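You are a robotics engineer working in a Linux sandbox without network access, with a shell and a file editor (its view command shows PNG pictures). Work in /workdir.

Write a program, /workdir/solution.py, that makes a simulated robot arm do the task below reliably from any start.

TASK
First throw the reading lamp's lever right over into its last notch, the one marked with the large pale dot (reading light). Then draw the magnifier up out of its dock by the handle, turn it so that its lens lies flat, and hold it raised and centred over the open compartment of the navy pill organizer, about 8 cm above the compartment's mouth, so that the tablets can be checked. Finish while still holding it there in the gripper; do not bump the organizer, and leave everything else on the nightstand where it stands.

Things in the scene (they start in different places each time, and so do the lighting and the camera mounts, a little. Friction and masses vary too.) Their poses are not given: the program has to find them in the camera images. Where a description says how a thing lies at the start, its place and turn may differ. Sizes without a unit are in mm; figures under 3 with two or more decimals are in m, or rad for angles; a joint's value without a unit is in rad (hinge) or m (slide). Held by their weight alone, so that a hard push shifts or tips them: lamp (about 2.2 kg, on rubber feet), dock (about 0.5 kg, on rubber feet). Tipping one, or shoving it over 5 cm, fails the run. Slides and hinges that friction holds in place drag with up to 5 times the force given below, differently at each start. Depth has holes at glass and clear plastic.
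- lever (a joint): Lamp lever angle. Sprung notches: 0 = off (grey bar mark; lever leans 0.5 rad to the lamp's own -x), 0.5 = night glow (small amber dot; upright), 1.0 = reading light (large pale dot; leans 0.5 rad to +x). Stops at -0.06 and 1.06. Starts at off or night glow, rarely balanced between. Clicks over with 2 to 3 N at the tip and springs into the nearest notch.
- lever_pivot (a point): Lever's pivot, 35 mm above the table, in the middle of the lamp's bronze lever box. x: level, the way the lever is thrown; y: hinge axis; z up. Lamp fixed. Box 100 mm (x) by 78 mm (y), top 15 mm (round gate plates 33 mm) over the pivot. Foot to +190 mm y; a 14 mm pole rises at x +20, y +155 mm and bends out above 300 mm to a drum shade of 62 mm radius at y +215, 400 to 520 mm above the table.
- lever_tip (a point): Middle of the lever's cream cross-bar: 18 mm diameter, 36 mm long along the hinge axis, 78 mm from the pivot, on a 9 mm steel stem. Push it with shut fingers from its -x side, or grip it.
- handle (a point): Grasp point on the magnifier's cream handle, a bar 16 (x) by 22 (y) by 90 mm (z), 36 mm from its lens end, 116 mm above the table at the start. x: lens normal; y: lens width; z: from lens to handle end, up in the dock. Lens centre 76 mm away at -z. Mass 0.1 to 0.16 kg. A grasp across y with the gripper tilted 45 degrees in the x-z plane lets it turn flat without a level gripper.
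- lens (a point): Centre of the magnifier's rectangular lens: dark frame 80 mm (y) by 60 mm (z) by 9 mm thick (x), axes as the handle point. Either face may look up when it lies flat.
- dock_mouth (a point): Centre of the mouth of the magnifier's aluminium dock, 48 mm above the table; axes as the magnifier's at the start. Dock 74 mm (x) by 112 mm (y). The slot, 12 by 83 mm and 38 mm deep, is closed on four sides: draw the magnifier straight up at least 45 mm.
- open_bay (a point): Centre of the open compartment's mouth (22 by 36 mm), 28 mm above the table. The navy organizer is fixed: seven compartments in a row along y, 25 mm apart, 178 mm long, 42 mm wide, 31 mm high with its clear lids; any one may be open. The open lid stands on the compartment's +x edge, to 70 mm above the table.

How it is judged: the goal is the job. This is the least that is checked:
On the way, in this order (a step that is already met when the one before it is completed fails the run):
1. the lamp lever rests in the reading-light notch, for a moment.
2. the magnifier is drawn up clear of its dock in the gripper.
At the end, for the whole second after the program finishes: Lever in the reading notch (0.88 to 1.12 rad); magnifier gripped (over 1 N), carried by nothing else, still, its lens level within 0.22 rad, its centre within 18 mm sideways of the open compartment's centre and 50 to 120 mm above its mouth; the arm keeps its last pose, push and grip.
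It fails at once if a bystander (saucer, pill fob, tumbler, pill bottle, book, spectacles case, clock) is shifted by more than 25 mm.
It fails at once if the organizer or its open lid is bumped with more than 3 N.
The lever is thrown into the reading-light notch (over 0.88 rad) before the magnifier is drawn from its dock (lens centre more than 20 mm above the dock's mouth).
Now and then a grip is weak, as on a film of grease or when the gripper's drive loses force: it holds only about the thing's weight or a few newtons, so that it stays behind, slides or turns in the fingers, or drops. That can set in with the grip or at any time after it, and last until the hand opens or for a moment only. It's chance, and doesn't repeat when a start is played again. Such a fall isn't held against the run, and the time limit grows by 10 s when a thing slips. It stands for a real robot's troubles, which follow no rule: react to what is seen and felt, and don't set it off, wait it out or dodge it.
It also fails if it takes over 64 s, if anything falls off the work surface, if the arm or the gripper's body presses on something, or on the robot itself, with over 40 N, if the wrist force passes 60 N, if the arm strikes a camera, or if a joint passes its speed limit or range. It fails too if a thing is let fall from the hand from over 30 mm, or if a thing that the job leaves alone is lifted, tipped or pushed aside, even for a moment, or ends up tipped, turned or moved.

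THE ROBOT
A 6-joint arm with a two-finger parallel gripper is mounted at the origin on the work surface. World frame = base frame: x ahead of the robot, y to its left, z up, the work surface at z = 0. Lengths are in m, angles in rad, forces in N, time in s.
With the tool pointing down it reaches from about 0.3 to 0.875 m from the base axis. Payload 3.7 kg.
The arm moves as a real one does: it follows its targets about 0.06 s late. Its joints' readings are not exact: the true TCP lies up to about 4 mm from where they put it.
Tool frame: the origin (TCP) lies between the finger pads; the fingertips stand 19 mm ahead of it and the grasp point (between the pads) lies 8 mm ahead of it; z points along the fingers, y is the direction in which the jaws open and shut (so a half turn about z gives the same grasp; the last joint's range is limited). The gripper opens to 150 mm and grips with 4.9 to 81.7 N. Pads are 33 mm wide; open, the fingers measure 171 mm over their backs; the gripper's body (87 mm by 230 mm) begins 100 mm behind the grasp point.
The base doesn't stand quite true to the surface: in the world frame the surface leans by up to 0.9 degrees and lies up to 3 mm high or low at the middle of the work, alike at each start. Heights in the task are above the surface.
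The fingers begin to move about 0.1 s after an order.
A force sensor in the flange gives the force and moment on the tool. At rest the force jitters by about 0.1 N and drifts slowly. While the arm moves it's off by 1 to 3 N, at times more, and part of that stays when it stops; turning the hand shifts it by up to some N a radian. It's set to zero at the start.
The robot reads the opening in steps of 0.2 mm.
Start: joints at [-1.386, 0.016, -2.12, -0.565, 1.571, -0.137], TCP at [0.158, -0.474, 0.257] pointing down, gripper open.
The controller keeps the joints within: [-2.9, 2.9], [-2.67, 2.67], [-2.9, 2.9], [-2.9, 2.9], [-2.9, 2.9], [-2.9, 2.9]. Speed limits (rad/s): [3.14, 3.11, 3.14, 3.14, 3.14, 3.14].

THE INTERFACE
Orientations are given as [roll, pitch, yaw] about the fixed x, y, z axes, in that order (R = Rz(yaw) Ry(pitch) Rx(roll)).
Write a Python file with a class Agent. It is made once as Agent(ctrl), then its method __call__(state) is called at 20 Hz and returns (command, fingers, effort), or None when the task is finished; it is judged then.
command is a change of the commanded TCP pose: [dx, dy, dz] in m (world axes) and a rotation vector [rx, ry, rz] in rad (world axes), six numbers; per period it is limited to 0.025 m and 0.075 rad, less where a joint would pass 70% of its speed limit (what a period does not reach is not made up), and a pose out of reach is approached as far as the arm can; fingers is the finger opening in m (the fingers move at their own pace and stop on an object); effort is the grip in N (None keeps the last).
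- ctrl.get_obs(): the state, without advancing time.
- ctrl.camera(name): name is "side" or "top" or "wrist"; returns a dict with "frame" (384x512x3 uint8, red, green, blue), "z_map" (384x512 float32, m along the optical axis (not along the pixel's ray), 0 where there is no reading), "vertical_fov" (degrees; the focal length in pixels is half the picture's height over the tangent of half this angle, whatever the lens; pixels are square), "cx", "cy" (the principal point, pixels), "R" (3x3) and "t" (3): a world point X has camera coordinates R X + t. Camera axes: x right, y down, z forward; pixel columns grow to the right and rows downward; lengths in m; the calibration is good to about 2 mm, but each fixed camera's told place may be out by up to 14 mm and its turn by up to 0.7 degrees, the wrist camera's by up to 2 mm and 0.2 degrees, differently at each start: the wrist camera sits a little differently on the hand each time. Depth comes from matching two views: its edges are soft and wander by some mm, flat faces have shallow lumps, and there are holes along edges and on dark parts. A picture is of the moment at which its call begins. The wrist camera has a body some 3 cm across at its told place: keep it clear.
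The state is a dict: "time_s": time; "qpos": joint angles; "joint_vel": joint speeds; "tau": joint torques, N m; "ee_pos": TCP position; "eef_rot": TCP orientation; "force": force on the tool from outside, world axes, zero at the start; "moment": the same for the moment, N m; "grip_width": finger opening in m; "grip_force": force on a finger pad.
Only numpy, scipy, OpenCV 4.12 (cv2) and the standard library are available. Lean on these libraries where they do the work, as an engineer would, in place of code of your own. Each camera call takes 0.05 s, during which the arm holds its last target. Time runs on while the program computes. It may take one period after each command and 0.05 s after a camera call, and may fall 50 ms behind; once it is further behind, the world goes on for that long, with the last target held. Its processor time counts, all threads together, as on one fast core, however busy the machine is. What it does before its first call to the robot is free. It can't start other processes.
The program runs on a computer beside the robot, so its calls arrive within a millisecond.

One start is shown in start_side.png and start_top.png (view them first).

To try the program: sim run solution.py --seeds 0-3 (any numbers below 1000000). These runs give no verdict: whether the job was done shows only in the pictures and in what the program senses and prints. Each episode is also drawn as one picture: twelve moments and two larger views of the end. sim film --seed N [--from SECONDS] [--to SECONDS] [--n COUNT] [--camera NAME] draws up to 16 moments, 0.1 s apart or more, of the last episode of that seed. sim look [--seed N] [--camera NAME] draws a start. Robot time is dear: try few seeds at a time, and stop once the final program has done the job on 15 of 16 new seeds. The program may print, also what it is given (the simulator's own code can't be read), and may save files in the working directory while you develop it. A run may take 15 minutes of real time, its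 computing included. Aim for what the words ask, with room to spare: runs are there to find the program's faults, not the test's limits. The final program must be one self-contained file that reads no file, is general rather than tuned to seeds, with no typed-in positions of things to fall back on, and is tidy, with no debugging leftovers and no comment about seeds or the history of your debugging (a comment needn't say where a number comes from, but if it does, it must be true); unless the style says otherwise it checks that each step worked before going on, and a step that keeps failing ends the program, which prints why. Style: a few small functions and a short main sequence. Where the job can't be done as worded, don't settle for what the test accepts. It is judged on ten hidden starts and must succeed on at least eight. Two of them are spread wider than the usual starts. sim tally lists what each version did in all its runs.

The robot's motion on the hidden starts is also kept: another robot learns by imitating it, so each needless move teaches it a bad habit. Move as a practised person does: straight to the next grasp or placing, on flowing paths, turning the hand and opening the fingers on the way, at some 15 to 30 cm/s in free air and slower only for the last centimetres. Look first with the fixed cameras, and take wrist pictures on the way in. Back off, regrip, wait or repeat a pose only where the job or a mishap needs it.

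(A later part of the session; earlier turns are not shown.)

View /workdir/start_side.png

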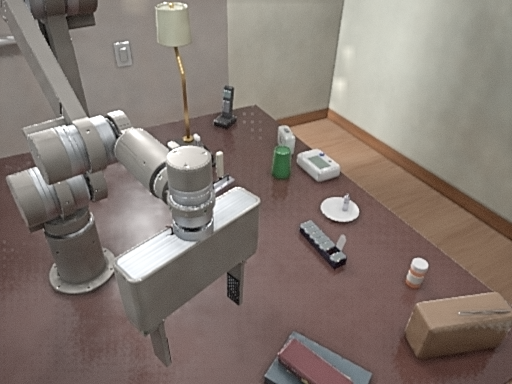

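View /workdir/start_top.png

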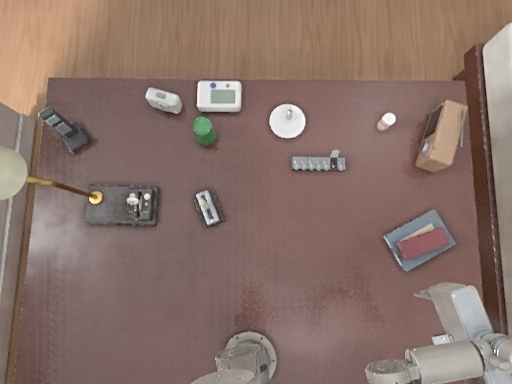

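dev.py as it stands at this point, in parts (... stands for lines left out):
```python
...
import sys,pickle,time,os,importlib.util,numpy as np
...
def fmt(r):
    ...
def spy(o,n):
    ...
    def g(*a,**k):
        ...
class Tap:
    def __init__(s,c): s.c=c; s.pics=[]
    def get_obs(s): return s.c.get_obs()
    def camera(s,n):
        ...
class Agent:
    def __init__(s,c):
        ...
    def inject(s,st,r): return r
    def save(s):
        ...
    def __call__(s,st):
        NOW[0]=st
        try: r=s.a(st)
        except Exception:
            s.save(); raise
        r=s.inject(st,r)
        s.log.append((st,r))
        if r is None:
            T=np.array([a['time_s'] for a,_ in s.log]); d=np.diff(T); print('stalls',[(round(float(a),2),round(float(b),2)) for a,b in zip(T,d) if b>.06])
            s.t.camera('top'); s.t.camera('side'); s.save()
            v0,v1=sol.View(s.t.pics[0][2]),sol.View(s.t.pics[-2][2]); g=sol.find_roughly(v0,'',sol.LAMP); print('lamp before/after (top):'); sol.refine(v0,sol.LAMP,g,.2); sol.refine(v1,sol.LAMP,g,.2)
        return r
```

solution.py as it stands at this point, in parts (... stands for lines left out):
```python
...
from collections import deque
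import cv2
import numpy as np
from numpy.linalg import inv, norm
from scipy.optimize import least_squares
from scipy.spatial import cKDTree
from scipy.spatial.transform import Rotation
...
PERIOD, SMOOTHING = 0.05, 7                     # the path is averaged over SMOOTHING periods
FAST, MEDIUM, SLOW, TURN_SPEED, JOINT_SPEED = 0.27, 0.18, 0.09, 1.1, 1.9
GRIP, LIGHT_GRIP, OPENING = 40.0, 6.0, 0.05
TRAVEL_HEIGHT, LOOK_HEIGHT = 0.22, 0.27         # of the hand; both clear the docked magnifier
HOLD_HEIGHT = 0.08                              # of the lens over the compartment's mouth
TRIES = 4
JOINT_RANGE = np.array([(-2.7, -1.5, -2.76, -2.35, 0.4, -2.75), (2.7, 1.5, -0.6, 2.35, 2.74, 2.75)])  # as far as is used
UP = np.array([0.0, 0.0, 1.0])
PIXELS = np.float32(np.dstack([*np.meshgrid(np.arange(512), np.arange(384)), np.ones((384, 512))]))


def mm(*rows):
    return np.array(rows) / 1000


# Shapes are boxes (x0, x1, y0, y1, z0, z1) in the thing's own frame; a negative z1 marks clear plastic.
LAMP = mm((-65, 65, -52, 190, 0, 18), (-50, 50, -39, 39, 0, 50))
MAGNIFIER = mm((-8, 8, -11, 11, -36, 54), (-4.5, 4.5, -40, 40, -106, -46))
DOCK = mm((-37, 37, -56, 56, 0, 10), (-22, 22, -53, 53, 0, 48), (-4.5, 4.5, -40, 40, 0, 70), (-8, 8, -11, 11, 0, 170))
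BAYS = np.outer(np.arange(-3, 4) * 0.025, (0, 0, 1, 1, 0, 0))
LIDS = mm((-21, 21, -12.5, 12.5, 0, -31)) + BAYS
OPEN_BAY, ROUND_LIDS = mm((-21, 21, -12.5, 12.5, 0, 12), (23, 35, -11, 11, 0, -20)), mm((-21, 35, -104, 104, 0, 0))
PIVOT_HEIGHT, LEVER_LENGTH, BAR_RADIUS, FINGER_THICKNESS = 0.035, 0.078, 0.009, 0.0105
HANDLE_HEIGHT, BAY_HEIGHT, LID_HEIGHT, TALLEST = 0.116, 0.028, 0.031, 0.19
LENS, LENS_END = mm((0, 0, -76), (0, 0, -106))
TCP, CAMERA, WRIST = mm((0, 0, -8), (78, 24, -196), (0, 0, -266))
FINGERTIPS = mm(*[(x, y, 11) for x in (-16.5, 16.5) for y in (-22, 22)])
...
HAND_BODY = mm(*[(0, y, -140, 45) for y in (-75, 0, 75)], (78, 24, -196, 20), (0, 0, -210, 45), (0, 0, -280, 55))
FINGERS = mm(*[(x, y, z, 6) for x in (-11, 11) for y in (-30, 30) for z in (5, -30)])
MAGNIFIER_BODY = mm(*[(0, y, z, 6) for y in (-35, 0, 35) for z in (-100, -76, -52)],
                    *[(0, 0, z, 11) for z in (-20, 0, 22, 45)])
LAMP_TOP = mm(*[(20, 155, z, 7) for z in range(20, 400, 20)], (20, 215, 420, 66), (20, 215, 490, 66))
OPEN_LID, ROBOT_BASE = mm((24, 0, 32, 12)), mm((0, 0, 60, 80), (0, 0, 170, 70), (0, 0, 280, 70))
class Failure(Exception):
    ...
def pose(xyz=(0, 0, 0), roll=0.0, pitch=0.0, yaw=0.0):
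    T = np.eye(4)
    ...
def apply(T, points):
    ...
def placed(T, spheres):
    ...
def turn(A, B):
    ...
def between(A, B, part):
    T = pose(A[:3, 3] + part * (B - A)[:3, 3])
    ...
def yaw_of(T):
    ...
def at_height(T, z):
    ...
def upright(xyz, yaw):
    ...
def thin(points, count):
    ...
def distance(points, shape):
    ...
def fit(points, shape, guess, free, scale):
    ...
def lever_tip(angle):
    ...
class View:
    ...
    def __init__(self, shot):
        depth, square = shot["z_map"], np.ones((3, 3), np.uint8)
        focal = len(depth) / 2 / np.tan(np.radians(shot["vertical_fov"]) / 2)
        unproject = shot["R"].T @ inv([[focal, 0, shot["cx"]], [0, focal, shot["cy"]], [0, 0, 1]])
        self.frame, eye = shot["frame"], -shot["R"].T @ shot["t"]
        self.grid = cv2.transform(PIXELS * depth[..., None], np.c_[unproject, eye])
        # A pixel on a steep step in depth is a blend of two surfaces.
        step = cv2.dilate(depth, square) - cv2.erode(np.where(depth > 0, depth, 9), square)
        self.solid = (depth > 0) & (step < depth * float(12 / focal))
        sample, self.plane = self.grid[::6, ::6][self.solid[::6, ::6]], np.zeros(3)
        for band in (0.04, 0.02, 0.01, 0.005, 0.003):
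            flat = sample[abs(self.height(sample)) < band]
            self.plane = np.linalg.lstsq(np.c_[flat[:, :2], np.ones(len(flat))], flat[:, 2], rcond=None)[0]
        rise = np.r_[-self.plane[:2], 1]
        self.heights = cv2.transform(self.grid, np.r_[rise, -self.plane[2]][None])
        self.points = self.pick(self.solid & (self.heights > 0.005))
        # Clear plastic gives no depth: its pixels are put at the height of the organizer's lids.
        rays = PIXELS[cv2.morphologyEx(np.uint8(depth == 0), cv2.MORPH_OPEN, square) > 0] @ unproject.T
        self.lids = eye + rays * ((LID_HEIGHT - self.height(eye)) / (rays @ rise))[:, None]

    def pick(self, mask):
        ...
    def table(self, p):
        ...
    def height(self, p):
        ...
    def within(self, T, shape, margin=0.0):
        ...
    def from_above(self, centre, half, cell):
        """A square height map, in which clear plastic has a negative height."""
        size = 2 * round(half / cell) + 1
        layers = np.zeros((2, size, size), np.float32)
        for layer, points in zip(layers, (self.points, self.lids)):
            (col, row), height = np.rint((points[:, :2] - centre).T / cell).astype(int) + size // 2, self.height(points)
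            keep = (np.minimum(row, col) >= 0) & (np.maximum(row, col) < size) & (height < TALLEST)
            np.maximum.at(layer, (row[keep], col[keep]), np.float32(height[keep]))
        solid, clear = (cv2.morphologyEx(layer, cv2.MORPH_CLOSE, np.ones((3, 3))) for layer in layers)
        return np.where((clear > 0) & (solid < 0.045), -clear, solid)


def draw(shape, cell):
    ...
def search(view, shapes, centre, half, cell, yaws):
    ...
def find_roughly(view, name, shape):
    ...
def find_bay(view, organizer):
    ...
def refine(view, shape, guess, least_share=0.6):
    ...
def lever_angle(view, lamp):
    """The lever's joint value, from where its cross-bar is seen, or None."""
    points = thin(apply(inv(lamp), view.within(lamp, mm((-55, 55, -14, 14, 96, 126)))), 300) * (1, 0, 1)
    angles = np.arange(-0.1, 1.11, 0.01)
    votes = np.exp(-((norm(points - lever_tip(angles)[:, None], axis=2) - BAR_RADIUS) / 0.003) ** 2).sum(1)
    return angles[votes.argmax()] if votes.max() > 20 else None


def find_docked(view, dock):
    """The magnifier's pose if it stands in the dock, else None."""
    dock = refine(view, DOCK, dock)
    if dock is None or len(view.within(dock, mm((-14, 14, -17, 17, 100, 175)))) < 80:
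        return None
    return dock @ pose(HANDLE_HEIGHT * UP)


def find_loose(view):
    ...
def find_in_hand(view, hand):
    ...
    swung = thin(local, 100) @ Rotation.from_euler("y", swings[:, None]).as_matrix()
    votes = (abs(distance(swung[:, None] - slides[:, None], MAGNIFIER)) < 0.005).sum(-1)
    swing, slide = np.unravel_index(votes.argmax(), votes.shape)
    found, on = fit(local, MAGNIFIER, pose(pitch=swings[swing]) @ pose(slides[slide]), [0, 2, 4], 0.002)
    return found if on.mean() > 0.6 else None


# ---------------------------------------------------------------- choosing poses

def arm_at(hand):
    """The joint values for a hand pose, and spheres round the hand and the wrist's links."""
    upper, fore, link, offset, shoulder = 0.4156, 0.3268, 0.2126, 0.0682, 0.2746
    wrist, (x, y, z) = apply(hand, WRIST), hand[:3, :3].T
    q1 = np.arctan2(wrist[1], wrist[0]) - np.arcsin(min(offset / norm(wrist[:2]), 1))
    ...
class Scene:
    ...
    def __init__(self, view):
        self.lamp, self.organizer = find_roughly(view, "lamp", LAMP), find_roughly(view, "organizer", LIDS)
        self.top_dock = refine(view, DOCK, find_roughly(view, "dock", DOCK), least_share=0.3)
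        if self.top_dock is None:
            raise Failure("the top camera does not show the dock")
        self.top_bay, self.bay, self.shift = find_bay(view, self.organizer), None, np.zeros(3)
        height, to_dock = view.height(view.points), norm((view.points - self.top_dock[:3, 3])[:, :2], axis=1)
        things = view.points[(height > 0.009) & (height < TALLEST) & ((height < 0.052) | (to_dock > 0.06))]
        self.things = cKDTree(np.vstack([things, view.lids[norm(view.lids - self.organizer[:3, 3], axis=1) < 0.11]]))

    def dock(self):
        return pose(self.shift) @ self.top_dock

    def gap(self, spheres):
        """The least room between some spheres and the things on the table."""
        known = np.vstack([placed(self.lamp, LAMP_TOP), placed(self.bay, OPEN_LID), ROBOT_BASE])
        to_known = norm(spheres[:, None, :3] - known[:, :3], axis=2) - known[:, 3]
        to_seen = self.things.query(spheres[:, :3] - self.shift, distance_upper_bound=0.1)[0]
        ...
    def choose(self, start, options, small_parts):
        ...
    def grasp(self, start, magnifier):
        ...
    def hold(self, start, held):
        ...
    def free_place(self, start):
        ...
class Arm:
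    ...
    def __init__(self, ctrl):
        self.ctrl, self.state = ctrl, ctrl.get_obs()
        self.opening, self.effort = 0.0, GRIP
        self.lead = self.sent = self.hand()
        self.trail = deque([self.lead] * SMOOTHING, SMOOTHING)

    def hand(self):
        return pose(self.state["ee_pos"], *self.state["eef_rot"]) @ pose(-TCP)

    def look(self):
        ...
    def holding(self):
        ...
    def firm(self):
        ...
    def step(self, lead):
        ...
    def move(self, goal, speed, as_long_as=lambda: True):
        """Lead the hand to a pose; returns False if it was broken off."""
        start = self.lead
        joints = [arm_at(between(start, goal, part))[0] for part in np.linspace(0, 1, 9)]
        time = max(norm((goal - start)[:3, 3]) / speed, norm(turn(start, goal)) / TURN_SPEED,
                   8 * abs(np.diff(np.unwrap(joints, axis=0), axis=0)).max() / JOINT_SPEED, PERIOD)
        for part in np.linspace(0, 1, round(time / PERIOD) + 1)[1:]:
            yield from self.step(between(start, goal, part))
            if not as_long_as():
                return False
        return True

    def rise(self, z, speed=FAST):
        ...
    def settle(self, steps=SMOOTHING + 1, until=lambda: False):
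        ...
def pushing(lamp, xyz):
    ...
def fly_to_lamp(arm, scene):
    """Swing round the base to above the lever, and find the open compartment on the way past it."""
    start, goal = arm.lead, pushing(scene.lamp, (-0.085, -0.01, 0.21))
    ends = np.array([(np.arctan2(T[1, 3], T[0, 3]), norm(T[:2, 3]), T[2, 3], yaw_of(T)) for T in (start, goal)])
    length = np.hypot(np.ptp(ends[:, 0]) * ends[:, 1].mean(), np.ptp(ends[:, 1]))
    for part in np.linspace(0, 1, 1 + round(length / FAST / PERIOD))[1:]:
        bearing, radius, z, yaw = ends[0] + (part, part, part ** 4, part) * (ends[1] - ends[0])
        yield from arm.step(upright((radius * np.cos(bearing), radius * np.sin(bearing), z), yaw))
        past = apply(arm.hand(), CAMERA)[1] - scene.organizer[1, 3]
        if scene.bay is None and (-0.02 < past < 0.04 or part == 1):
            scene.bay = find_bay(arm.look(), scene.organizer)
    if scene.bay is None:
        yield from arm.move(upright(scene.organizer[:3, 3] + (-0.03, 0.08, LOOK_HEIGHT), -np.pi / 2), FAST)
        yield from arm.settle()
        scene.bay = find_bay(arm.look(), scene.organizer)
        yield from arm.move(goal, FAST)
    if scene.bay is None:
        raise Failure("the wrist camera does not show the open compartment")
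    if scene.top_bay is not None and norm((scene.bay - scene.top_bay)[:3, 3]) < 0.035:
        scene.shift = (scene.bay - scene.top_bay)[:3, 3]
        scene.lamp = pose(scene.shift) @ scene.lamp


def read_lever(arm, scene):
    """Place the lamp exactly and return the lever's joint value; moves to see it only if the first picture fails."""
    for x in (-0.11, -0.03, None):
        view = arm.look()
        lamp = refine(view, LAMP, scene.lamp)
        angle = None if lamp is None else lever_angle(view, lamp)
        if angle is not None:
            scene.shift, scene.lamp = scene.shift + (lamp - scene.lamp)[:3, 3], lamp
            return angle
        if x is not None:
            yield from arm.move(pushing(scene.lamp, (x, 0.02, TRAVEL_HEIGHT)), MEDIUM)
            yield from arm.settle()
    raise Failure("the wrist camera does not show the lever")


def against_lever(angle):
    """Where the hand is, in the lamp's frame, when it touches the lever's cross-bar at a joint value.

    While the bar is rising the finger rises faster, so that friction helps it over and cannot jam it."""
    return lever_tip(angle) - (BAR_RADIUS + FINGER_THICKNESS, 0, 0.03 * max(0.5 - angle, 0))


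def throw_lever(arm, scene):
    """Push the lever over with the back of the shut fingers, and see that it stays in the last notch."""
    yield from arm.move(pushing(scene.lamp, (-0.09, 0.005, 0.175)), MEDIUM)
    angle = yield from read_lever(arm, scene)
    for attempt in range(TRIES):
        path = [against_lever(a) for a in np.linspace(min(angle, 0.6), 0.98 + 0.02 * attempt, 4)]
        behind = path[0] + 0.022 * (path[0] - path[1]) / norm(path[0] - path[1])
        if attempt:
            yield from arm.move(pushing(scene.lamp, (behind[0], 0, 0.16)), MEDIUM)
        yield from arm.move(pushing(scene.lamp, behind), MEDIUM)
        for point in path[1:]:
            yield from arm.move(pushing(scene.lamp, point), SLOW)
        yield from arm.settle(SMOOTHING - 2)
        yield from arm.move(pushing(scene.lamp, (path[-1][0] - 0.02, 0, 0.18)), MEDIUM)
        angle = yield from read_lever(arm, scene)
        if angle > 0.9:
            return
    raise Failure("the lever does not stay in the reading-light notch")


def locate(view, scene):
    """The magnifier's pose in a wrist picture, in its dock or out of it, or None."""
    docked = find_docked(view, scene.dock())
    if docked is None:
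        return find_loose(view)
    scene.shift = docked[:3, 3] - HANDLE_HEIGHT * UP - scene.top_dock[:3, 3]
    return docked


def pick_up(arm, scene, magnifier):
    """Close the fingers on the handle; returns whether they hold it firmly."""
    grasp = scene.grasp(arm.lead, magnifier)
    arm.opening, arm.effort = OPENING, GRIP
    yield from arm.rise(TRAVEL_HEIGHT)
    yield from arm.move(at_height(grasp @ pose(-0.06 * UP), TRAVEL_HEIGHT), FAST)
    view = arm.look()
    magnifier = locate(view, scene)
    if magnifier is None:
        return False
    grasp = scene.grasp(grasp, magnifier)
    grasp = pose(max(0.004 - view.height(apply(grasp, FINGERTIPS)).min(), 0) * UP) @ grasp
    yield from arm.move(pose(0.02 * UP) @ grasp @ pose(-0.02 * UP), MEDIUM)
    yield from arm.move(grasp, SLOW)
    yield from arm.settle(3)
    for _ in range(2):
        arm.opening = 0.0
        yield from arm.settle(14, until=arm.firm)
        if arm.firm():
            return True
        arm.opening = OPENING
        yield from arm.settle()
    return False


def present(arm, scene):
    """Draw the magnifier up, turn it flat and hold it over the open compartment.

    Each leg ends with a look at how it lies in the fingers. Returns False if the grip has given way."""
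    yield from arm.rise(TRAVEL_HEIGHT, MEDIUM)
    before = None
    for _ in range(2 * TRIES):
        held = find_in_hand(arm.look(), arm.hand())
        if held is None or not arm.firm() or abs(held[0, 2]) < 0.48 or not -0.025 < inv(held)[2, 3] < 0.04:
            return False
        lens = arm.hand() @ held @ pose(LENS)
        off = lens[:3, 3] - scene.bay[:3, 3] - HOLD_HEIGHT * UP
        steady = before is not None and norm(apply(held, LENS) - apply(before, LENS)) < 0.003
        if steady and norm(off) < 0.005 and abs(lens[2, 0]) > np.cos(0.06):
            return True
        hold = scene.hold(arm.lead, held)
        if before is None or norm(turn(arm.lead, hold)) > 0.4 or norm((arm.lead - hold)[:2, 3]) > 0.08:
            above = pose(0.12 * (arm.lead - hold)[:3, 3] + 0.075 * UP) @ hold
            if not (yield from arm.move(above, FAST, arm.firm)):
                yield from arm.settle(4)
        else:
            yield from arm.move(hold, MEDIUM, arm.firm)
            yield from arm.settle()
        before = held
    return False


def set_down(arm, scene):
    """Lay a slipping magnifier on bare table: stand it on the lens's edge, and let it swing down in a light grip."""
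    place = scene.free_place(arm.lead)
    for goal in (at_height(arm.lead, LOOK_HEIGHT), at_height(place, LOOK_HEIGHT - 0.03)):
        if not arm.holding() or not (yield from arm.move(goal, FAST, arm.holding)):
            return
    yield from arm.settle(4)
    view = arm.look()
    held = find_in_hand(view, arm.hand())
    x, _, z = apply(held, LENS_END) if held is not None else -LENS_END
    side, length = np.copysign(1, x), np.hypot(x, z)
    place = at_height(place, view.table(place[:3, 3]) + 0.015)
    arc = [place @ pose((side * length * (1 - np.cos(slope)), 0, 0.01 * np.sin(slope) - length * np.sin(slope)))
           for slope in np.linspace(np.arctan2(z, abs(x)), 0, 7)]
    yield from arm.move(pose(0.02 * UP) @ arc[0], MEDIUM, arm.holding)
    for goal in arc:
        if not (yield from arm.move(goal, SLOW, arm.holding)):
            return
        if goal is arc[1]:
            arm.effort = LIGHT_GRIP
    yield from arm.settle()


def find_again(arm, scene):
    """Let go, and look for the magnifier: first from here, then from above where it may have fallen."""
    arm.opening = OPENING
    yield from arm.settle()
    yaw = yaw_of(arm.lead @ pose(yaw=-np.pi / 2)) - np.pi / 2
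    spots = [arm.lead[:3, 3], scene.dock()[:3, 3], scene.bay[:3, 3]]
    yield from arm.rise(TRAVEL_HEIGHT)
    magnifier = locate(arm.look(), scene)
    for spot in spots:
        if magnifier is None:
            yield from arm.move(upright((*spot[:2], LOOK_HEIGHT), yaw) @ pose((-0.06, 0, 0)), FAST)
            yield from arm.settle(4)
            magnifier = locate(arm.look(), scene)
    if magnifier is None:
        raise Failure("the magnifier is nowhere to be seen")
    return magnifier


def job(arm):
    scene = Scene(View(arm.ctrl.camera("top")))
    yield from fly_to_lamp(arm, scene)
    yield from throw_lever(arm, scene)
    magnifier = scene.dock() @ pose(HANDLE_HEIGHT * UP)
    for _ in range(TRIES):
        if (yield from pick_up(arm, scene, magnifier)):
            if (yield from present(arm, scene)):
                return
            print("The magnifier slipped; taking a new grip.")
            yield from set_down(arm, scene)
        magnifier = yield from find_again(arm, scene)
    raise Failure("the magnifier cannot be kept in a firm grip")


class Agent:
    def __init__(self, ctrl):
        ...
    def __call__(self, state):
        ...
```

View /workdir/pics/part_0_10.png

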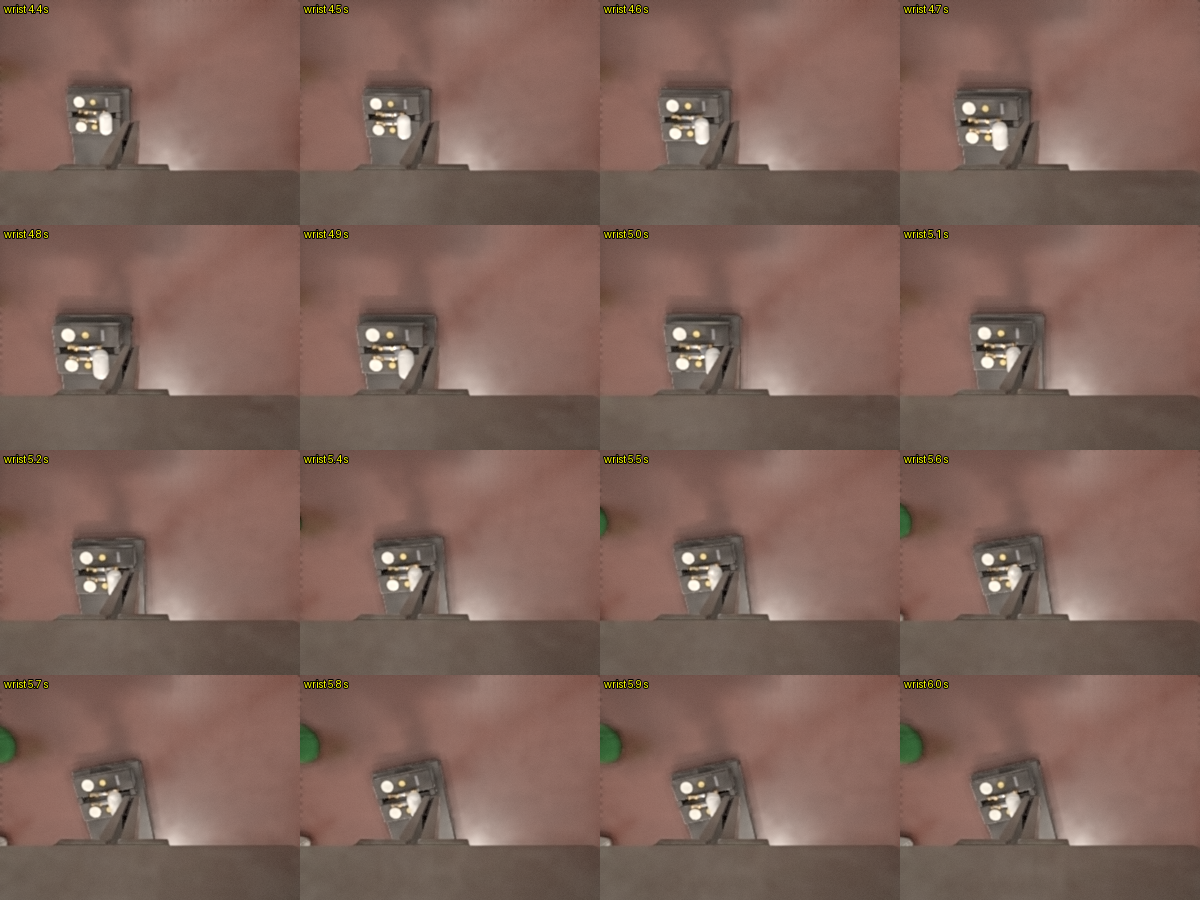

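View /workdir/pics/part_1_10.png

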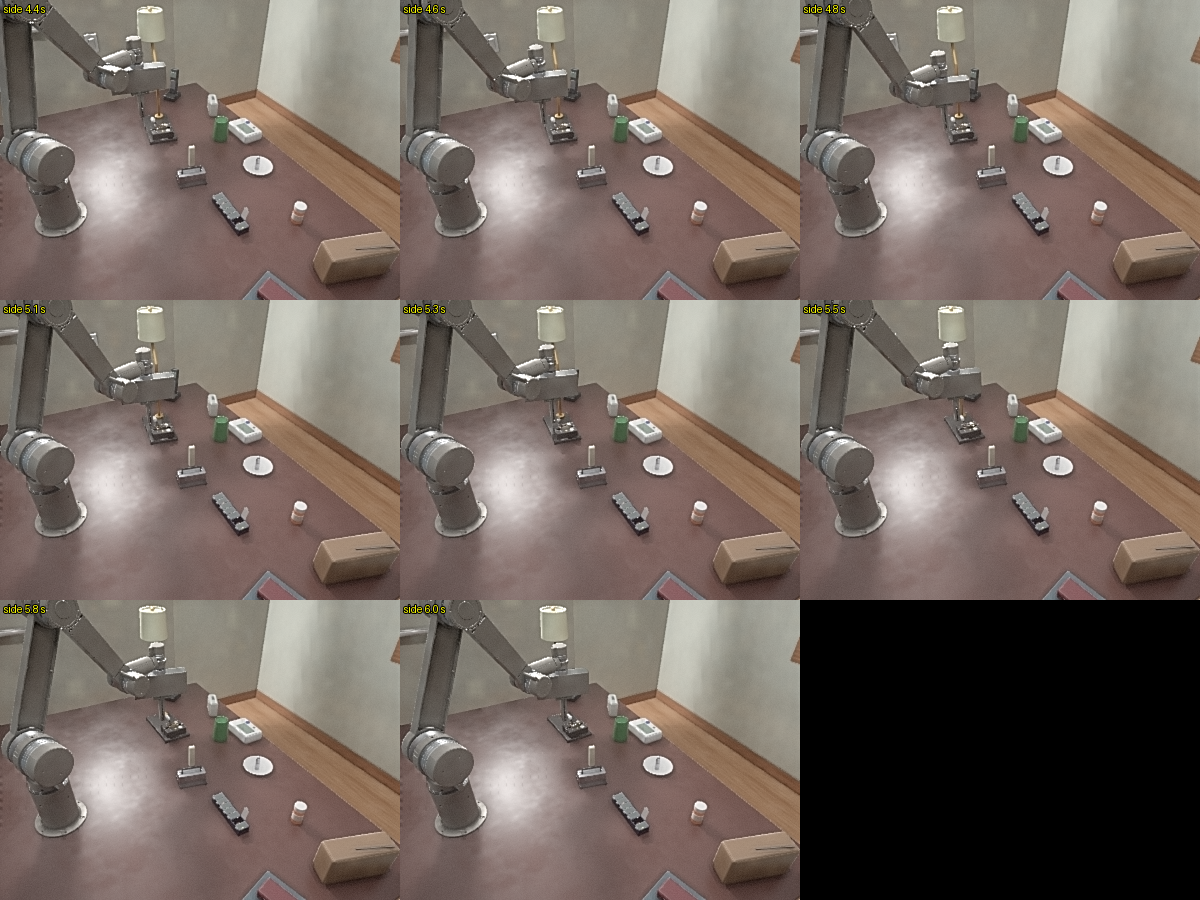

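```bash
cd /workdir; cat > lev.py <<'E'
import sys,importlib.util,numpy as np
sp=importlib.util.spec_from_file_location('sol','/workdir/solution.py'); S=importlib.util.module_from_spec(sp); sp.loader.exec_module(S)
np.set_printoptions(precision=1,suppress=True,linewidth=250)
TRIALS=[(0,.09),(0,.04),(.45,.04),(.85,.04),(.85,.09),(-.2,.04)]
def job(arm):
    sc=S.Scene(S.View(arm.ctrl.camera('top'))); yield from S.fly_to_lamp(arm,sc)
    def look():
        yield from arm.move(S.pushing(sc.lamp,(-.09,.02,.17)),.27); yield from arm.settle(6)
        l0=sc.lamp; a=yield from S.read_lever(arm,sc); print('  lever %.2f lamp moved'%a,(sc.lamp-l0)[:2,3]*1e3,'yaw %.3f'%(S.yaw_of(sc.lamp)-S.yaw_of(l0))); return a
    a=yield from look()
    for slope,v in TRIALS:
        if a>.15:
            t=S.lever_tip(a)+(.035,0,0)
            for p,s in(((t[0],0,.15),.27),(t,.2),(S.lever_tip(.25)+(.0195,0,0),.07),(S.lever_tip(.02)+(.0195,0,0),.06)): yield from arm.move(S.pushing(sc.lamp,p),s)
            yield from arm.settle(4); yield from arm.move(S.pushing(sc.lamp,(-.005,0,.16)),.2); a=yield from look()
        c=S.lever_tip(a)-(.0195,0,.004+.012*max(slope,0)); d=np.array([1,0,slope])
        yield from arm.move(S.pushing(sc.lamp,c-.012*d),.2); yield from arm.settle(7); f0=arm.state['force']; F=[]
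        def rec(): F.append(np.r_[(np.linalg.inv(sc.lamp)@arm.hand())[0,3]*1e3-c[0]*1e3,sc.lamp[:3,:3].T@(arm.state['force']-f0),arm.state['grip_force']]); return True
        yield from arm.move(S.pushing(sc.lamp,c+.026*d),v,rec); yield from arm.settle(6,lambda:not rec())
        F=np.array(F); F=F[F[:,0]>-5]; print('slope',slope,'v',v)
        for n,k in(('x',0),('Fx',1),('Fz',3),('pad',4)): print('   ',n,F[:,k])
        yield from arm.move(S.pushing(sc.lamp,c+.01*d+(0,0,.02)),.2)
        a=yield from look()
S.job=job
Agent=S.Agent
E
sim run lev.py --seeds 10
```

```text
seed 10: ran (24.24 s, 0.09 s of it while the program computed)
  peaks (forces smoothed over 0.04 s; joint_speed as a share of its limit): {'wrist_N': 13.53, 'joint_speed': 0.24}
  printed:
      lever 0.01 lamp moved [-0.7  6.7] yaw -0.039
    slope 0 v 0.09
        x [-1.6  2.   6.2  6.2 11.  15.4 19.1 21.9 24.1]
        Fx [ -2.4  -8.5 -11.8 -11.8  -7.1  -7.4  -7.9  -8.5  -9.2]
        Fz [ 2.4  7.3 11.3 11.3  5.9  6.6  6.7  7.7  9.8]
        pad [1.3 3.8 5.9 5.9 3.6 3.9 3.8 4.  4.3]
      lever 0.10 lamp moved [18.6 -2.6] yaw 0.070
    slope 0 v 0.04
        x [-3.8 -1.8  0.   1.5  3.4  5.3  7.4  9.4 11.4 13.4 15.4 17.4 17.4 19.4 21.2 22.7 23.9 24.7]
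        Fx [ -1.7  -1.7  -8.8 -10.6  -9.3 -10.1  -9.3 -10.5  -9.9  -9.5  -9.8  -9.8  -9.8  -9.7  -9.8  -9.7  -9.4  -9.1]
        Fz [ 0.8  0.8  8.6 10.3  9.8  9.4  9.2  9.2  9.9  9.5  9.1  9.3  9.3  8.7  8.8  9.2  9.1  9.2]
        pad [0.  0.  4.  5.  4.3 4.5 4.2 4.5 4.3 4.4 4.3 4.3 4.3 4.2 4.1 4.2 4.2 4.2]
      lever 0.11 lamp moved [24.3 -0.7] yaw 0.073
    slope 0.45 v 0.04
        x [-4.7 -2.7 -1.   0.2  1.8  3.5  5.5  7.5  9.5 11.4 13.2 15.1 16.9 18.7 18.7 20.6 22.3 23.6 24.7 25.4]
        Fx [ 0.5  0.1 -2.8 -3.4 -3.3 -3.3 -3.8 -2.9 -3.  -3.3 -3.5 -3.1 -2.9 -3.9 -3.9 -3.3 -2.2 -2.5 -2.7 -2.9]
        Fz [ 0.3 -0.5 -1.2 -3.1 -3.2 -2.3 -2.8 -1.7 -1.3 -2.7 -2.3 -2.3 -2.4 -3.3 -3.3 -1.9 -1.9 -2.6 -2.6 -2.6]
        pad [0.  0.  1.7 1.6 1.5 1.4 1.5 1.4 1.4 1.4 1.4 1.4 1.4 1.4 1.4 1.4 1.4 1.4 1.4 1.4]
      lever 0.10 lamp moved [25.8 -1.5] yaw 0.093
    slope 0.85 v 0.04
        x [-4.3 -2.6 -1.2 -0.4  0.7  2.1  3.8  5.6  7.3  9.  10.6 12.2 13.7 15.3 16.8 18.4 19.9 19.9 21.5 22.9 24.1 24.9 25.6]
        Fx [-0.8 -0.9 -2.1 -3.4 -3.6 -3.8 -4.  -3.8 -3.8 -3.2 -3.2 -3.8 -4.2 -4.1 -3.7 -3.4 -3.8 -3.8 -3.4 -4.2 -3.3 -4.  -3.8]
        Fz [ 0.2  0.2 -0.9 -2.  -2.4 -2.3 -2.4 -2.6 -2.5 -2.9 -2.9 -2.5 -2.3 -2.9 -2.4 -2.5 -2.7 -2.7 -2.8 -2.4 -2.1 -2.4 -2.6]
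        pad [0.  0.  0.9 1.4 1.3 1.4 1.5 1.4 1.4 1.4 1.4 1.4 1.4 1.4 1.4 1.4 1.4 1.4 1.4 1.4 1.4 1.4 1.4]
      lever 0.10 lamp moved [25.3  0.1] yaw 0.093
    slope 0.85 v 0.09
        x [-4.7 -1.7  1.3  4.9  8.8 12.6 12.6 16.3 19.6 22.2 24.  25.2]
        Fx [-0.6 -1.4 -2.1 -2.3 -1.1 -1.  -1.  -0.6 -0.1  0.3 -0.5 -0.8]
        Fz [-0.2 -0.3 -1.5 -0.7 -0.5  0.3  0.3  1.1  0.8  0.6  0.4 -0.2]
        pad [0.  0.8 0.8 0.6 0.4 0.3 0.3 0.1 0.  0.  0.  0.1]
      lever 0.46 lamp moved [-0.3  0. ] yaw 0.010
      lever 0.04 lamp moved [-5.8 -0.8] yaw -0.029
    slope -0.2 v 0.04
        x [-3.6 -1.7  0.2  2.   4.   6.   8.1 10.1 12.2 14.2 16.2 18.2 18.2 20.1 21.9 23.4 24.5 25.3]
        Fx [-0.5 -0.9 -7.1 -6.5 -5.3 -4.8 -4.5 -3.1 -2.2 -2.2 -1.1 -1.4 -1.4 -0.5 -0.6 -0.5 -0.5 -0.1]
        Fz [0.9 0.1 6.4 6.2 5.3 4.5 3.9 2.2 1.4 0.9 0.8 1.2 1.2 0.3 0.3 0.5 0.8 0.4]
        pad [0.  0.  3.6 3.3 2.7 2.1 1.7 1.4 1.  0.8 0.5 0.3 0.3 0.1 0.  0.  0.  0. ]
      lever 0.44 lamp moved [ 0.3 -0. ] yaw 0.000
seed 10 drawn, picture: /workdir/pics/film_28_10.png
1 run
```

```bash
cd /workdir; python3 - <<'E'
s=open('lev.py').read()
s=s.replace("TRIALS=[(0,.09),(0,.04),(.45,.04),(.85,.04),(.85,.09),(-.2,.04)]","TRIALS=[(.7,.18),(.7,.03),(.7,.03),(.7,.09),(.7,.14),(.7,.22),(.3,.18)]")
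s=s.replace("c-.012*d),.2); yield from arm.settle(7)","c-(.008+.11*v)*d),.2); yield from arm.settle(7)").replace("c+.026*d","c+np.array([.032,0,.026*slope])")
s=s.replace("F=F[F[:,0]>-5]","F=F[F[:,0]>-8]")
open('lev.py','w').write(s)
E
sim run lev.py --seeds 10
```

```text
seed 10: ran (34.57 s, 0.12 s of it while the program computed)
  peaks (forces smoothed over 0.04 s; joint_speed as a share of its limit): {'wrist_N': 11.9, 'joint_speed': 0.25}
  printed:
      lever 0.01 lamp moved [-1.5  6.4] yaw -0.035
    slope 0.7 v 0.18
        x [-5.6  1.7  1.7  9.  16.2 22.4 27.2 30.4]
        Fx [-0.2 -3.1 -3.1 -1.5 -1.7 -0.6  0.1  0. ]
        Fz [-1.6 -1.7 -1.7 -0.6 -0.   0.7  0.7  0.8]
        pad [0.  1.2 1.2 0.5 1.  0.  0.  0. ]
      lever 0.46 lamp moved [ 0.9 -0.4] yaw -0.007
      lever 0.01 lamp moved [0.4 0.5] yaw 0.002
    slope 0.7 v 0.03
        x [-7.5 -6.2 -4.8 -3.5 -2.2 -0.9  0.1  1.2  2.5  3.6  4.6  5.7  7.   8.5  9.9 11.4 12.7 14.1 15.4 16.7 18.  19.3 20.6 21.9 23.1 24.4 25.7 27.  27.  28.3 29.4 30.4 31.1 31.7]
        Fx [-0.1 -0.4 -0.2  0.6  0.2 -0.8 -1.9 -1.7 -2.4 -3.8 -3.6 -3.2 -2.9 -3.8 -3.3 -2.7 -3.  -3.5 -3.  -2.6 -3.2 -2.9 -2.7 -3.2 -3.  -2.4 -2.8 -2.1 -2.1 -2.3 -3.  -2.8 -2.6 -2.7]
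        Fz [-0.4 -0.  -0.  -0.4 -0.5 -0.7 -0.4 -0.2 -0.4 -0.8 -2.5 -2.1 -1.8 -2.4 -2.4 -2.4 -3.1 -3.3 -2.2 -2.5 -3.2 -2.6 -2.5 -2.6 -2.7 -2.8 -2.8 -2.6 -2.6 -2.7 -2.8 -2.7 -2.8 -3. ]
        pad [0.  0.  0.  0.  0.  0.4 1.  1.  1.3 1.7 1.7 1.5 1.4 1.4 1.4 1.4 1.4 1.4 1.4 1.4 1.4 1.4 1.4 1.4 1.4 1.4 1.4 1.4 1.4 1.4 1.4 1.4 1.4 1.4]
      lever 0.08 lamp moved [25.7 -6.8] yaw 0.113
    slope 0.7 v 0.03
        x [-7.7 -6.4 -5.  -3.6 -2.3 -1.2 -0.5  0.4  1.6  3.   4.5  6.   7.5  8.9 10.2 11.5 12.8 14.1 15.4 16.7 18.  19.3 20.6 21.8 23.1 24.4 25.7 27.  27.  28.2 29.4 30.4 31.1 31.6]
        Fx [-0.5 -0.5 -0.5 -0.2 -0.7 -2.7 -4.5 -3.5 -3.8 -3.7 -3.8 -4.  -4.4 -4.3 -3.2 -3.5 -3.5 -3.2 -3.5 -3.5 -3.8 -3.5 -3.1 -3.7 -3.5 -3.5 -3.3 -2.4 -2.4 -2.9 -3.8 -3.5 -3.5 -3.1]
        Fz [-0.3  0.4  0.4  0.5  0.2 -1.4 -0.3 -2.8 -2.7 -2.8 -2.7 -2.1 -2.3 -2.5 -2.6 -2.2 -2.3 -3.3 -2.6 -2.7 -3.  -3.3 -2.6 -3.2 -2.6 -2.8 -2.5 -2.8 -2.8 -2.5 -2.2 -2.8 -2.6 -2.3]
        pad [0.  0.  0.  0.  0.  1.1 1.9 1.5 1.5 1.5 1.4 1.4 1.4 1.4 1.4 1.4 1.4 1.4 1.4 1.4 1.4 1.4 1.4 1.4 1.4 1.4 1.4 1.4 1.4 1.4 1.4 1.4 1.4 1.4]
      lever 0.08 lamp moved [31.6 -2.3] yaw 0.117
    slope 0.7 v 0.09
        x [-6.4 -2.5  1.1  4.8  8.9 13.  17.1 17.1 21.1 24.8 27.6 29.6 31. ]
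        Fx [-1.  -0.4 -1.4 -1.7 -0.3 -1.5 -1.6 -1.6 -1.  -0.3 -0.3 -1.2 -0.5]
        Fz [ 0.4  0.8 -0.9 -1.4 -2.  -1.7 -0.9 -0.9 -0.6 -0.2 -0.1 -1.  -1.2]
        pad [0.  0.  1.  0.7 0.5 0.3 0.2 0.2 0.  0.  0.4 0.4 0.4]
      lever 0.52 lamp moved [-0.1  0. ] yaw 0.003
      lever 0.04 lamp moved [-7.1  0. ] yaw -0.034
    slope 0.7 v 0.14
        x [-5.   0.9  6.8  6.8 13.2 19.3 24.4 28.2 30.6]
        Fx [-0.6 -4.5 -3.8 -3.8 -1.1  0.6  0.3 -0.3 -0.4]
        Fz [-0.6 -2.4 -2.7 -2.7 -1.2 -0.   0.5  1.   0.1]
        pad [0.  1.5 1.6 1.6 0.7 0.3 0.  0.  0.3]
      lever 0.47 lamp moved [1.1 0.2] yaw 0.006
      lever 0.04 lamp moved [-4.2  0.6] yaw 0.003
    slope 0.7 v 0.22
        x [-5.3 -5.3  3.4 12.1 19.8 25.9 29.9]
        Fx [-0.9 -0.9 -2.1 -1.4 -0.2 -0.1 -0.7]
        Fz [ 0.6  0.6 -1.3  0.5 -0.1  1.2 -0.2]
        pad [0.  0.  0.7 0.6 0.2 0.  0.4]
      lever 0.49 lamp moved [-0.2  0.1] yaw -0.020
      lever 0.04 lamp moved [-8.5  0.6] yaw -0.022
    slope 0.3 v 0.18
        x [-1.8 -1.8  6.1 14.3 21.4 26.7 30.2]
        Fx [-1.2 -1.2 -5.6 -3.1 -1.2 -0.1 -0.3]
        Fz [-0.2 -0.2  3.3  2.7  0.6  0.7  0.6]
        pad [0.  0.  2.  1.5 0.4 0.  0. ]
      lever 0.47 lamp moved [2.3 0.2] yaw -0.001
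seed 10 drawn, picture: /workdir/pics/film_29_10.png
1 run
```

```bash
cd /workdir; python3 - <<'E'
s=open('solution.py').read()
def rep(a,b):
    global s
    assert s.count(a)==1,a
    s=s.replace(a,b)
def span(a,b,new):
    global s
    i=s.index(a); j=s.index(b,i); s=s[:i]+new+s[j:]
span("def read_lever","def locate",'''def read_lever(arm, scene):
    """Place the lamp exactly and return the lever's joint value; moves to see it only if the first picture fails."""
    for x in (-0.11, -0.03, None):
        view = arm.look()
        lamp = refine(view, LAMP, scene.lamp)
        angle = None if lamp is None else lever_angle(view, lamp)
        if angle is not None:
            scene.lamp = lamp
            return angle
        if x is not None:
            yield from arm.move(pushing(scene.lamp, (x, 0.02, TRAVEL_HEIGHT)), MEDIUM)
            yield from arm.settle()
    raise Failure("the wrist camera does not show the lever")


def against_lever(angle):
    """Where the hand is, in the lamp's frame, when it touches the lever's cross-bar at a joint value.

    While the bar is rising the finger rises a little faster, so that friction helps it over."""
    return lever_tip(angle) - (BAR_RADIUS + FINGER_THICKNESS, 0, 0.025 * max(0.5 - angle, 0))


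def throw_lever(arm, scene):
    """Flick the lever over with the back of the shut fingers, and see that it stays in the last notch.

    The stroke is brisk and unbroken: pushed slowly, a sticky lever drags the lamp along."""
    def running_free():
        x = apply(inv(scene.lamp), arm.hand()[:3, 3])[0]
        falling_into_notch = against_lever(max(angle + 0.2, 0.3))[0] < x < against_lever(0.44)[0]
        return not (falling_into_notch and arm.state["grip_force"] > 1.1)

    yield from arm.move(pushing(scene.lamp, (-0.09, 0.005, 0.175)), MEDIUM)
    angle = yield from read_lever(arm, scene)
    for attempt in range(TRIES):
        path = [against_lever(a) for a in np.linspace(min(angle, 0.7), 0.99 + 0.02 * attempt, 4)]
        path[0] += 0.032 * (path[0] - path[1]) / norm(path[0] - path[1])
        if attempt:
            yield from arm.move(pushing(scene.lamp, (path[0][0], 0, 0.16)), MEDIUM)
        for point in path:
            yield from arm.move(pushing(scene.lamp, point), MEDIUM, running_free)
        yield from arm.settle(SMOOTHING - 1, until=lambda: not running_free())
        if not running_free():
            arm.halt()
        x = apply(inv(scene.lamp), arm.lead[:3, 3])[0]
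        yield from arm.move(pushing(scene.lamp, (x - 0.02, 0, 0.18)), MEDIUM)
        angle = yield from read_lever(arm, scene)
        if angle > 0.9:
            return
    raise Failure("the lever does not stay in the reading-light notch")


''')
rep('''            yield from self.step(between(start, goal, part))
            if not as_long_as():
                return False
''','''            if not as_long_as():
                return False
            yield from self.step(between(start, goal, part))
''')
rep('''        self.lead = self.sent = self.hand()
        self.trail = deque([self.lead] * SMOOTHING, SMOOTHING)
''','''        self.sent = self.hand()
        self.halt()

    def halt(self):
        self.lead, self.trail = self.sent, deque([self.sent] * SMOOTHING, SMOOTHING)
''')
rep("> 45:","> 35:")
span("def find_docked","# ---------------------------------------------------------------- choosing",'''def find_loose(view, dock):
    """The pose of the magnifier where it lies, or None: a pale bar of the handle's size with the lens at one end."""
    grey = cv2.cvtColor(view.frame, cv2.COLOR_RGB2GRAY)
    pale = view.solid & (view.heights > 0.008) & (view.heights < 0.16)
    pale &= grey > 1.15 * np.median(grey[abs(view.heights) < 0.004])
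    pale[pale] = distance(apply(inv(dock), view.pick(pale)), DOCK[:2]) > 0.004
    _, labels, stats, _ = cv2.connectedComponentsWithStats(cv2.morphologyEx(np.uint8(pale), cv2.MORPH_OPEN, SQUARE))
    most, best = 150, None
    for label in np.flatnonzero(stats[1:, cv2.CC_STAT_AREA] > 200) + 1:
        bar = thin(view.pick(labels == label), 300)
        along, across, _ = np.linalg.svd(bar - bar.mean(0), full_matrices=False)[2]
        if not (0.05 < np.ptp(bar @ along) < 0.115 and np.ptp(bar @ across) < 0.035):
            continue
        for z in (along, -along):
            y = np.cross(z, UP) / norm(np.cross(z, UP))
            found = pose(bar.mean(0) - 0.008 * z - 0.006 * np.cross(z, y))
            found[:3, :3] = np.c_[np.cross(y, z), y, z]
            for scale in (0.004, 0.0015):
                points = np.vstack([bar, thin(view.within(found, MAGNIFIER[-1:], 0.012), 150)])
                found, on = fit(points, MAGNIFIER, found, list(range(6)), scale)
            glass = (norm(view.clear_on(apply(found, LENS), found[:3, 0]) - apply(found, LENS), axis=1) < 0.025).sum()
            if on[:len(bar)].mean() > 0.7 and on[len(bar):].sum() > 15 and glass > most:
                most, best = glass, found
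    return best


def find_in_hand(view, hand, expected):
    """The magnifier's pose in the hand's frame, or None. The jaws leave it free only to slide and swing between them.

    Where the hand hides the lens, the handle is taken to lie the way round that is nearer to `expected`."""
    points = view.within(hand, mm((-130, 130, -44, 44, -75, 150)))
    local = apply(inv(hand), points)
    x, y, z = local.T
    finger = (abs(x) < 0.024) & (abs(y) > 0.009) & (abs(y) < 0.03) & (z < 0.02)
    local = thin(local[~finger & (view.height(points) > 0.055)], 300)
    if len(local) < 60:
        return None
    swings = Rotation.from_euler("y", np.radians(np.arange(63, 300, 9))[:, None]).as_matrix()
    slides = mm(*[(x, 0, z) for x in (-7, 0, 7) for z in range(-60, 30, 10)])
    few = thin(local, 70)
    tried, wide = (few @ swings)[:, None] - slides[:, None], abs(few[:, 1]) > 0.013
    votes = sum(np.exp(-(distance(tried[:, :, part], box) / 0.004) ** 2).sum(-1) / len(few)
                for part, box in ((~wide, MAGNIFIER[:1]), (wide, MAGNIFIER[-1:])))
    swing, slide = np.unravel_index((votes + 0.1 * swings[:, None, :, 2] @ expected[:3, 2]).argmax(), votes.shape)
    guess = pose(swings[swing] @ slides[slide])
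    guess[:3, :3] = swings[swing]
    found, on = fit(local, MAGNIFIER, guess, [0, 2, 4], 0.002)
    return found if on.mean() > 0.6 else None


''')
rep("MAGNIFIER = mm((-8, 8, -11, 11, -36, 54), (-4.5","MAGNIFIER = mm((-8, 8, -11, 11, -36, 54), (-4, 4, -4, 4, -50, -30), (-4.5")
rep('''        depth, square = shot["z_map"], np.ones((3, 3), np.uint8)
''','''        depth = shot["z_map"]
''')
s=s.replace("depth, square)","depth, SQUARE)").replace("9), square)","9), SQUARE)").replace("cv2.MORPH_CLOSE, np.ones((3, 3)))","cv2.MORPH_CLOSE, SQUARE)")
rep("UP = np.array([0.0, 0.0, 1.0])","UP, SQUARE = np.array([0.0, 0.0, 1.0]), np.ones((3, 3), np.uint8)")
rep('self.frame, eye = shot["frame"]','self.frame, self.eye = shot["frame"]')
rep("np.c_[unproject, eye]","np.c_[unproject, self.eye]")
span("        # Clear plastic gives no depth","    def pick",'''        self.clear = PIXELS[cv2.morphologyEx(np.uint8(depth == 0), cv2.MORPH_OPEN, SQUARE) > 0] @ unproject.T
        self.lids = self.clear_on((self.plane[2] + LID_HEIGHT) * UP, rise)

    def clear_on(self, point, normal):
        """Glass and clear plastic give no depth: their pixels, put on a plane."""
        return self.eye + self.clear * ((point - self.eye) @ normal / (self.clear @ normal))[:, None]

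''')
span("def locate","def set_down",'''def locate(view, scene):
    """The magnifier's pose in a wrist picture, in its dock or out of it, or None."""
    dock = refine(view, DOCK, scene.dock)
    if dock is not None:
        scene.dock = dock
        if len(view.within(dock, mm((-12, 12, -15, 15, 130, 175)))) > 60:
            return dock @ pose(HANDLE_HEIGHT * UP)
    return find_loose(view, scene.dock)


def pick_up(arm, scene, rough):
    """Close the fingers on the handle. Returns the magnifier's pose in the hand, or None if they hold nothing firmly."""
    over = lambda grasp: at_height(grasp @ pose(-0.06 * UP), TRAVEL_HEIGHT)
    planned = scene.grasp(arm.lead, rough)
    arm.opening, arm.effort = OPENING, GRIP
    yield from arm.rise(TRAVEL_HEIGHT)
    yield from arm.move(over(planned), FAST)
    view = arm.look()
    magnifier = locate(view, scene)
    if magnifier is None:
        return None
    grasp = scene.grasp(planned, magnifier)
    grasp = pose(max(0.004 - view.height(apply(grasp, FINGERTIPS)).min(), 0) * UP) @ grasp
    if abs(apply(inv(grasp), planned[:3, 3])[1]) > 0.012 or norm(turn(planned, grasp)) > 0.3:
        yield from arm.move(over(grasp), MEDIUM)
    yield from arm.move(pose(0.02 * UP) @ grasp @ pose(-0.02 * UP), MEDIUM)
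    yield from arm.move(grasp, SLOW)
    yield from arm.settle(3)
    for _ in range(2):
        arm.opening = 0.0
        yield from arm.settle(14, until=arm.firm)
        if arm.firm():
            return inv(grasp) @ magnifier
        arm.opening = OPENING
        yield from arm.settle()
    return None


def present(arm, scene, held):
    """Draw the magnifier up, turn it flat and hold it over the open compartment.

    Each leg ends with a look at how it lies in the fingers. Returns False if the grip has given way."""
    yield from arm.rise(TRAVEL_HEIGHT, MEDIUM)
    for leg in range(2 * TRIES):
        before, held = held, find_in_hand(arm.look(), arm.hand(), held)
        if held is None or not arm.firm() or abs(held[0, 2]) < 0.48 or not -0.03 < inv(held)[2, 3] < 0.04:
            return False
        lens = arm.hand() @ held @ pose(LENS)
        off = lens[:3, 3] - scene.bay[:3, 3] - HOLD_HEIGHT * UP
        steady = norm(apply(held, LENS) - apply(before, LENS)) < 0.004
        if steady and norm(off) < 0.005 and abs(lens[2, 0]) > np.cos(0.06):
            return True
        hold = scene.hold(arm.lead, held)
        if leg == 0 or norm(turn(arm.lead, hold)) > 0.4 or norm((arm.lead - hold)[:2, 3]) > 0.08:
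            above = pose(0.12 * (arm.lead - hold)[:3, 3] + 0.075 * UP) @ hold
            if not (yield from arm.move(above, FAST, arm.firm)):
                yield from arm.settle(4)
        else:
            yield from arm.move(hold, MEDIUM, arm.firm)
            yield from arm.settle()
    return False


''')
rep("def set_down(arm, scene):","def set_down(arm, scene, held):")
rep("if not arm.holding() or not (yield from arm.move(goal, FAST, arm.holding)):","if not (yield from arm.move(goal, FAST, arm.holding)):")
rep("held = find_in_hand(view, arm.hand())\n    x, _","held = find_in_hand(view, arm.hand(), held)\n    x, _")
rep("scene.dock()[:3, 3]","scene.dock[:3, 3]")
span("    magnifier = scene.dock() @","        magnifier = yield from find_again",'''    magnifier = scene.dock @ pose(HANDLE_HEIGHT * UP)
    for _ in range(TRIES):
        held = yield from pick_up(arm, scene, magnifier)
        if held is not None:
            if (yield from present(arm, scene, held)):
                return
            print("The magnifier slipped; taking a new grip.")
            yield from set_down(arm, scene, held)
''')
s=s.replace("self.top_dock","self.dock")
rep('''    def dock(self):
        return pose(self.shift) @ self.dock
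''','''    def correct(self, bay):
        """Take in the wrist camera's pose of the open compartment, and with it the top camera's error."""
        self.bay = bay
        if self.top_bay is not None and norm((bay - self.top_bay)[:3, 3]) < 0.04:
            self.shift = (bay - self.top_bay)[:3, 3]
            self.lamp, self.dock = pose(self.shift) @ self.lamp, pose(self.shift) @ self.dock
''')
span("    for part in np.linspace(0, 1, 1 + round(length","def read_lever",'''    bay = None
    for part in np.linspace(0, 1, 1 + round(length / FAST / PERIOD))[1:]:
        bearing, radius, z, yaw = ends[0] + (part, part, part ** 4, part) * (ends[1] - ends[0])
        yield from arm.step(upright((radius * np.cos(bearing), radius * np.sin(bearing), z), yaw))
        past = apply(arm.hand(), CAMERA)[1] - scene.organizer[1, 3]
        if bay is None and (-0.02 < past < 0.04 or part == 1):
            bay = find_bay(arm.look(), scene.organizer)
    if bay is None:
        yield from arm.move(upright(scene.organizer[:3, 3] + (-0.03, 0.08, LOOK_HEIGHT), -np.pi / 2), FAST)
        yield from arm.settle()
        bay = find_bay(arm.look(), scene.organizer)
        if bay is None:
            raise Failure("the wrist camera does not show the open compartment")
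        yield from arm.move(goal, FAST)
    scene.correct(bay)


''')
open('solution.py','w').write(s)
d=open('dev.py').read()
d=d.replace("        if r is None:\n","        if r is not None and np.linalg.norm(st['force'])>25: s.save()\n        if r is None:\n")
open('dev.py','w').write(d)
E
cat > t6.py <<'E'
from solution import *
import glob,pickle,time
np.set_printoptions(precision=3,suppress=True)
for tag in('17938','16185','13764'):
  log,pics=pickle.load(open(glob.glob('log/r*%s*'%tag)[0],'rb')); sc=Scene(View(pics[0][2]))
  for n,st,c in pics[4:-2]:
    v=View(c); hand=pose(st['ee_pos'],*st['eef_rot'])@pose(-TCP); t=time.process_time()
    if .012<st['grip_width']<.03:
        e=pose(pitch=np.pi-(1.57 if tag=='17938' and st['time_s']>17 else .785)*(1 if tag=='16185' else -1)*-1)
        r=find_in_hand(v,hand,e); print('%.2f'%st['time_s'],'exp %.2f'%np.arctan2(-e[0,2],-e[2,2]),r is not None and ('%.3f'%np.arctan2(-r[0,2],-r[2,2]),inv(r)[:3,3]),round(time.process_time()-t,3))
    else:
        r=locate(v,sc); print('%.2f'%st['time_s'],'loc',r is not None and (r[:3,3],r[:3,2],r[:3,0]),round(time.process_time()-t,3))
  F=[(round(float(np.linalg.norm(s['force'])),1),round(s['time_s'],2)) for s,_ in log]; print(sorted(F)[-6:])
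E
OPENBLAS_NUM_THREADS=1 python3 t6.py
```

```text
8.52 loc (array([ 0.517, -0.213,  0.121]), array([0., 0., 1.]), array([ 0.112, -0.994,  0.   ])) 0.022
10.42 exp -0.79 ('-0.794', array([0.   , 0.   , 0.002])) 0.016
11.87 exp -0.79 ('-0.793', array([0.001, 0.   , 0.003])) 0.015
13.07 exp -0.79 ('-0.794', array([0.001, 0.   , 0.002])) 0.015
16.52 loc (array([ 0.425, -0.008,  0.031]), array([ 0.093, -0.991,  0.095]), array([0.04 , 0.099, 0.994])) 0.098
16.62 loc (array([ 0.428, -0.007,  0.031]), array([ 0.115, -0.989,  0.09 ]), array([0.058, 0.097, 0.994])) 0.084
19.57 exp -1.57 ('-1.580', array([ 0.008,  0.   , -0.   ])) 0.014
20.12 exp -1.57 ('-1.583', array([ 0.008,  0.   , -0.   ])) 0.015
23.37 loc (array([ 0.425, -0.008,  0.031]), array([ 0.127, -0.987,  0.094]), array([0.034, 0.099, 0.995])) 0.143
24.92 loc False 0.103
28.57 exp -1.57 ('-1.554', array([0.005, 0.   , 0.016])) 0.021
29.17 exp -1.57 ('-1.567', array([0.005, 0.   , 0.011])) 0.017
30.12 exp -1.57 ('-1.559', array([0.005, 0.   , 0.016])) 0.016
30.62 exp -1.57 ('-1.558', array([0.005, 0.   , 0.016])) 0.018
31.02 exp -1.57 ('-1.558', array([0.006, 0.   , 0.016])) 0.016
31.42 exp -1.57 ('-1.554', array([0.005, 0.   , 0.015])) 0.017
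31.82 exp -1.57 ('-1.565', array([0.005, 0.   , 0.009])) 0.017
32.22 exp -1.57 ('-1.561', array([0.005, 0.   , 0.015])) 0.018
33.67 exp -1.57 ('-1.556', array([0.005, 0.   , 0.016])) 0.016
36.92 loc (array([0.385, 0.028, 0.031]), array([ 0.127, -0.988,  0.093]), array([0.023, 0.096, 0.995])) 0.082
37.02 loc (array([0.391, 0.029, 0.031]), array([ 0.101, -0.99 ,  0.098]), array([0.03 , 0.102, 0.994])) 0.114
39.97 exp -1.57 ('-1.580', array([0.007, 0.   , 0.001])) 0.013
40.62 exp -1.57 ('-1.579', array([0.008, 0.   , 0.001])) 0.017
43.87 loc (array([ 0.388, -0.012,  0.031]), array([ 0.175, -0.98 ,  0.097]), array([0.037, 0.105, 0.994])) 0.115
[(11.4, 42.22), (11.5, 21.72), (11.5, 42.27), (11.6, 21.77), (11.7, 35.27), (22.9, 35.32)]
6.97 loc (array([0.654, 0.077, 0.122]), array([0., 0., 1.]), array([0.356, 0.934, 0.   ])) 0.028
8.87 exp 0.79 ('0.774', array([0.003, 0.   , 0.064])) 0.017
9.97 loc (array([0.654, 0.078, 0.121]), array([0., 0., 1.]), array([0.356, 0.934, 0.   ])) 0.014
10.47 loc (array([0.654, 0.078, 0.122]), array([0., 0., 1.]), array([0.347, 0.938, 0.   ])) 0.014
12.37 exp 0.79 ('0.767', array([ 0.002,  0.   , -0.   ])) 0.014
13.87 exp 0.79 ('0.769', array([ 0.002,  0.   , -0.   ])) 0.014
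14.87 exp 0.79 ('0.768', array([ 0.002,  0.   , -0.   ])) 0.014
[(8.4, 14.57), (8.5, 14.12), (8.6, 12.57), (8.9, 14.37), (9.2, 13.97), (9.4, 14.02)]
9.67 loc (array([ 0.45 , -0.204,  0.114]), array([0., 0., 1.]), array([0.222, 0.975, 0.   ])) 0.02
11.67 exp -0.79 ('-0.798', array([-0.   ,  0.   , -0.001])) 0.013
13.12 exp -0.79 ('-0.801', array([ 0.   ,  0.   , -0.001])) 0.013
14.07 exp -0.79 ('-0.796', array([ 0.   ,  0.   , -0.001])) 0.013
[(4.1, 14.02), (4.3, 6.42), (4.4, 13.87), (4.5, 6.37), (4.6, 13.22), (5.1, 5.92)]
```

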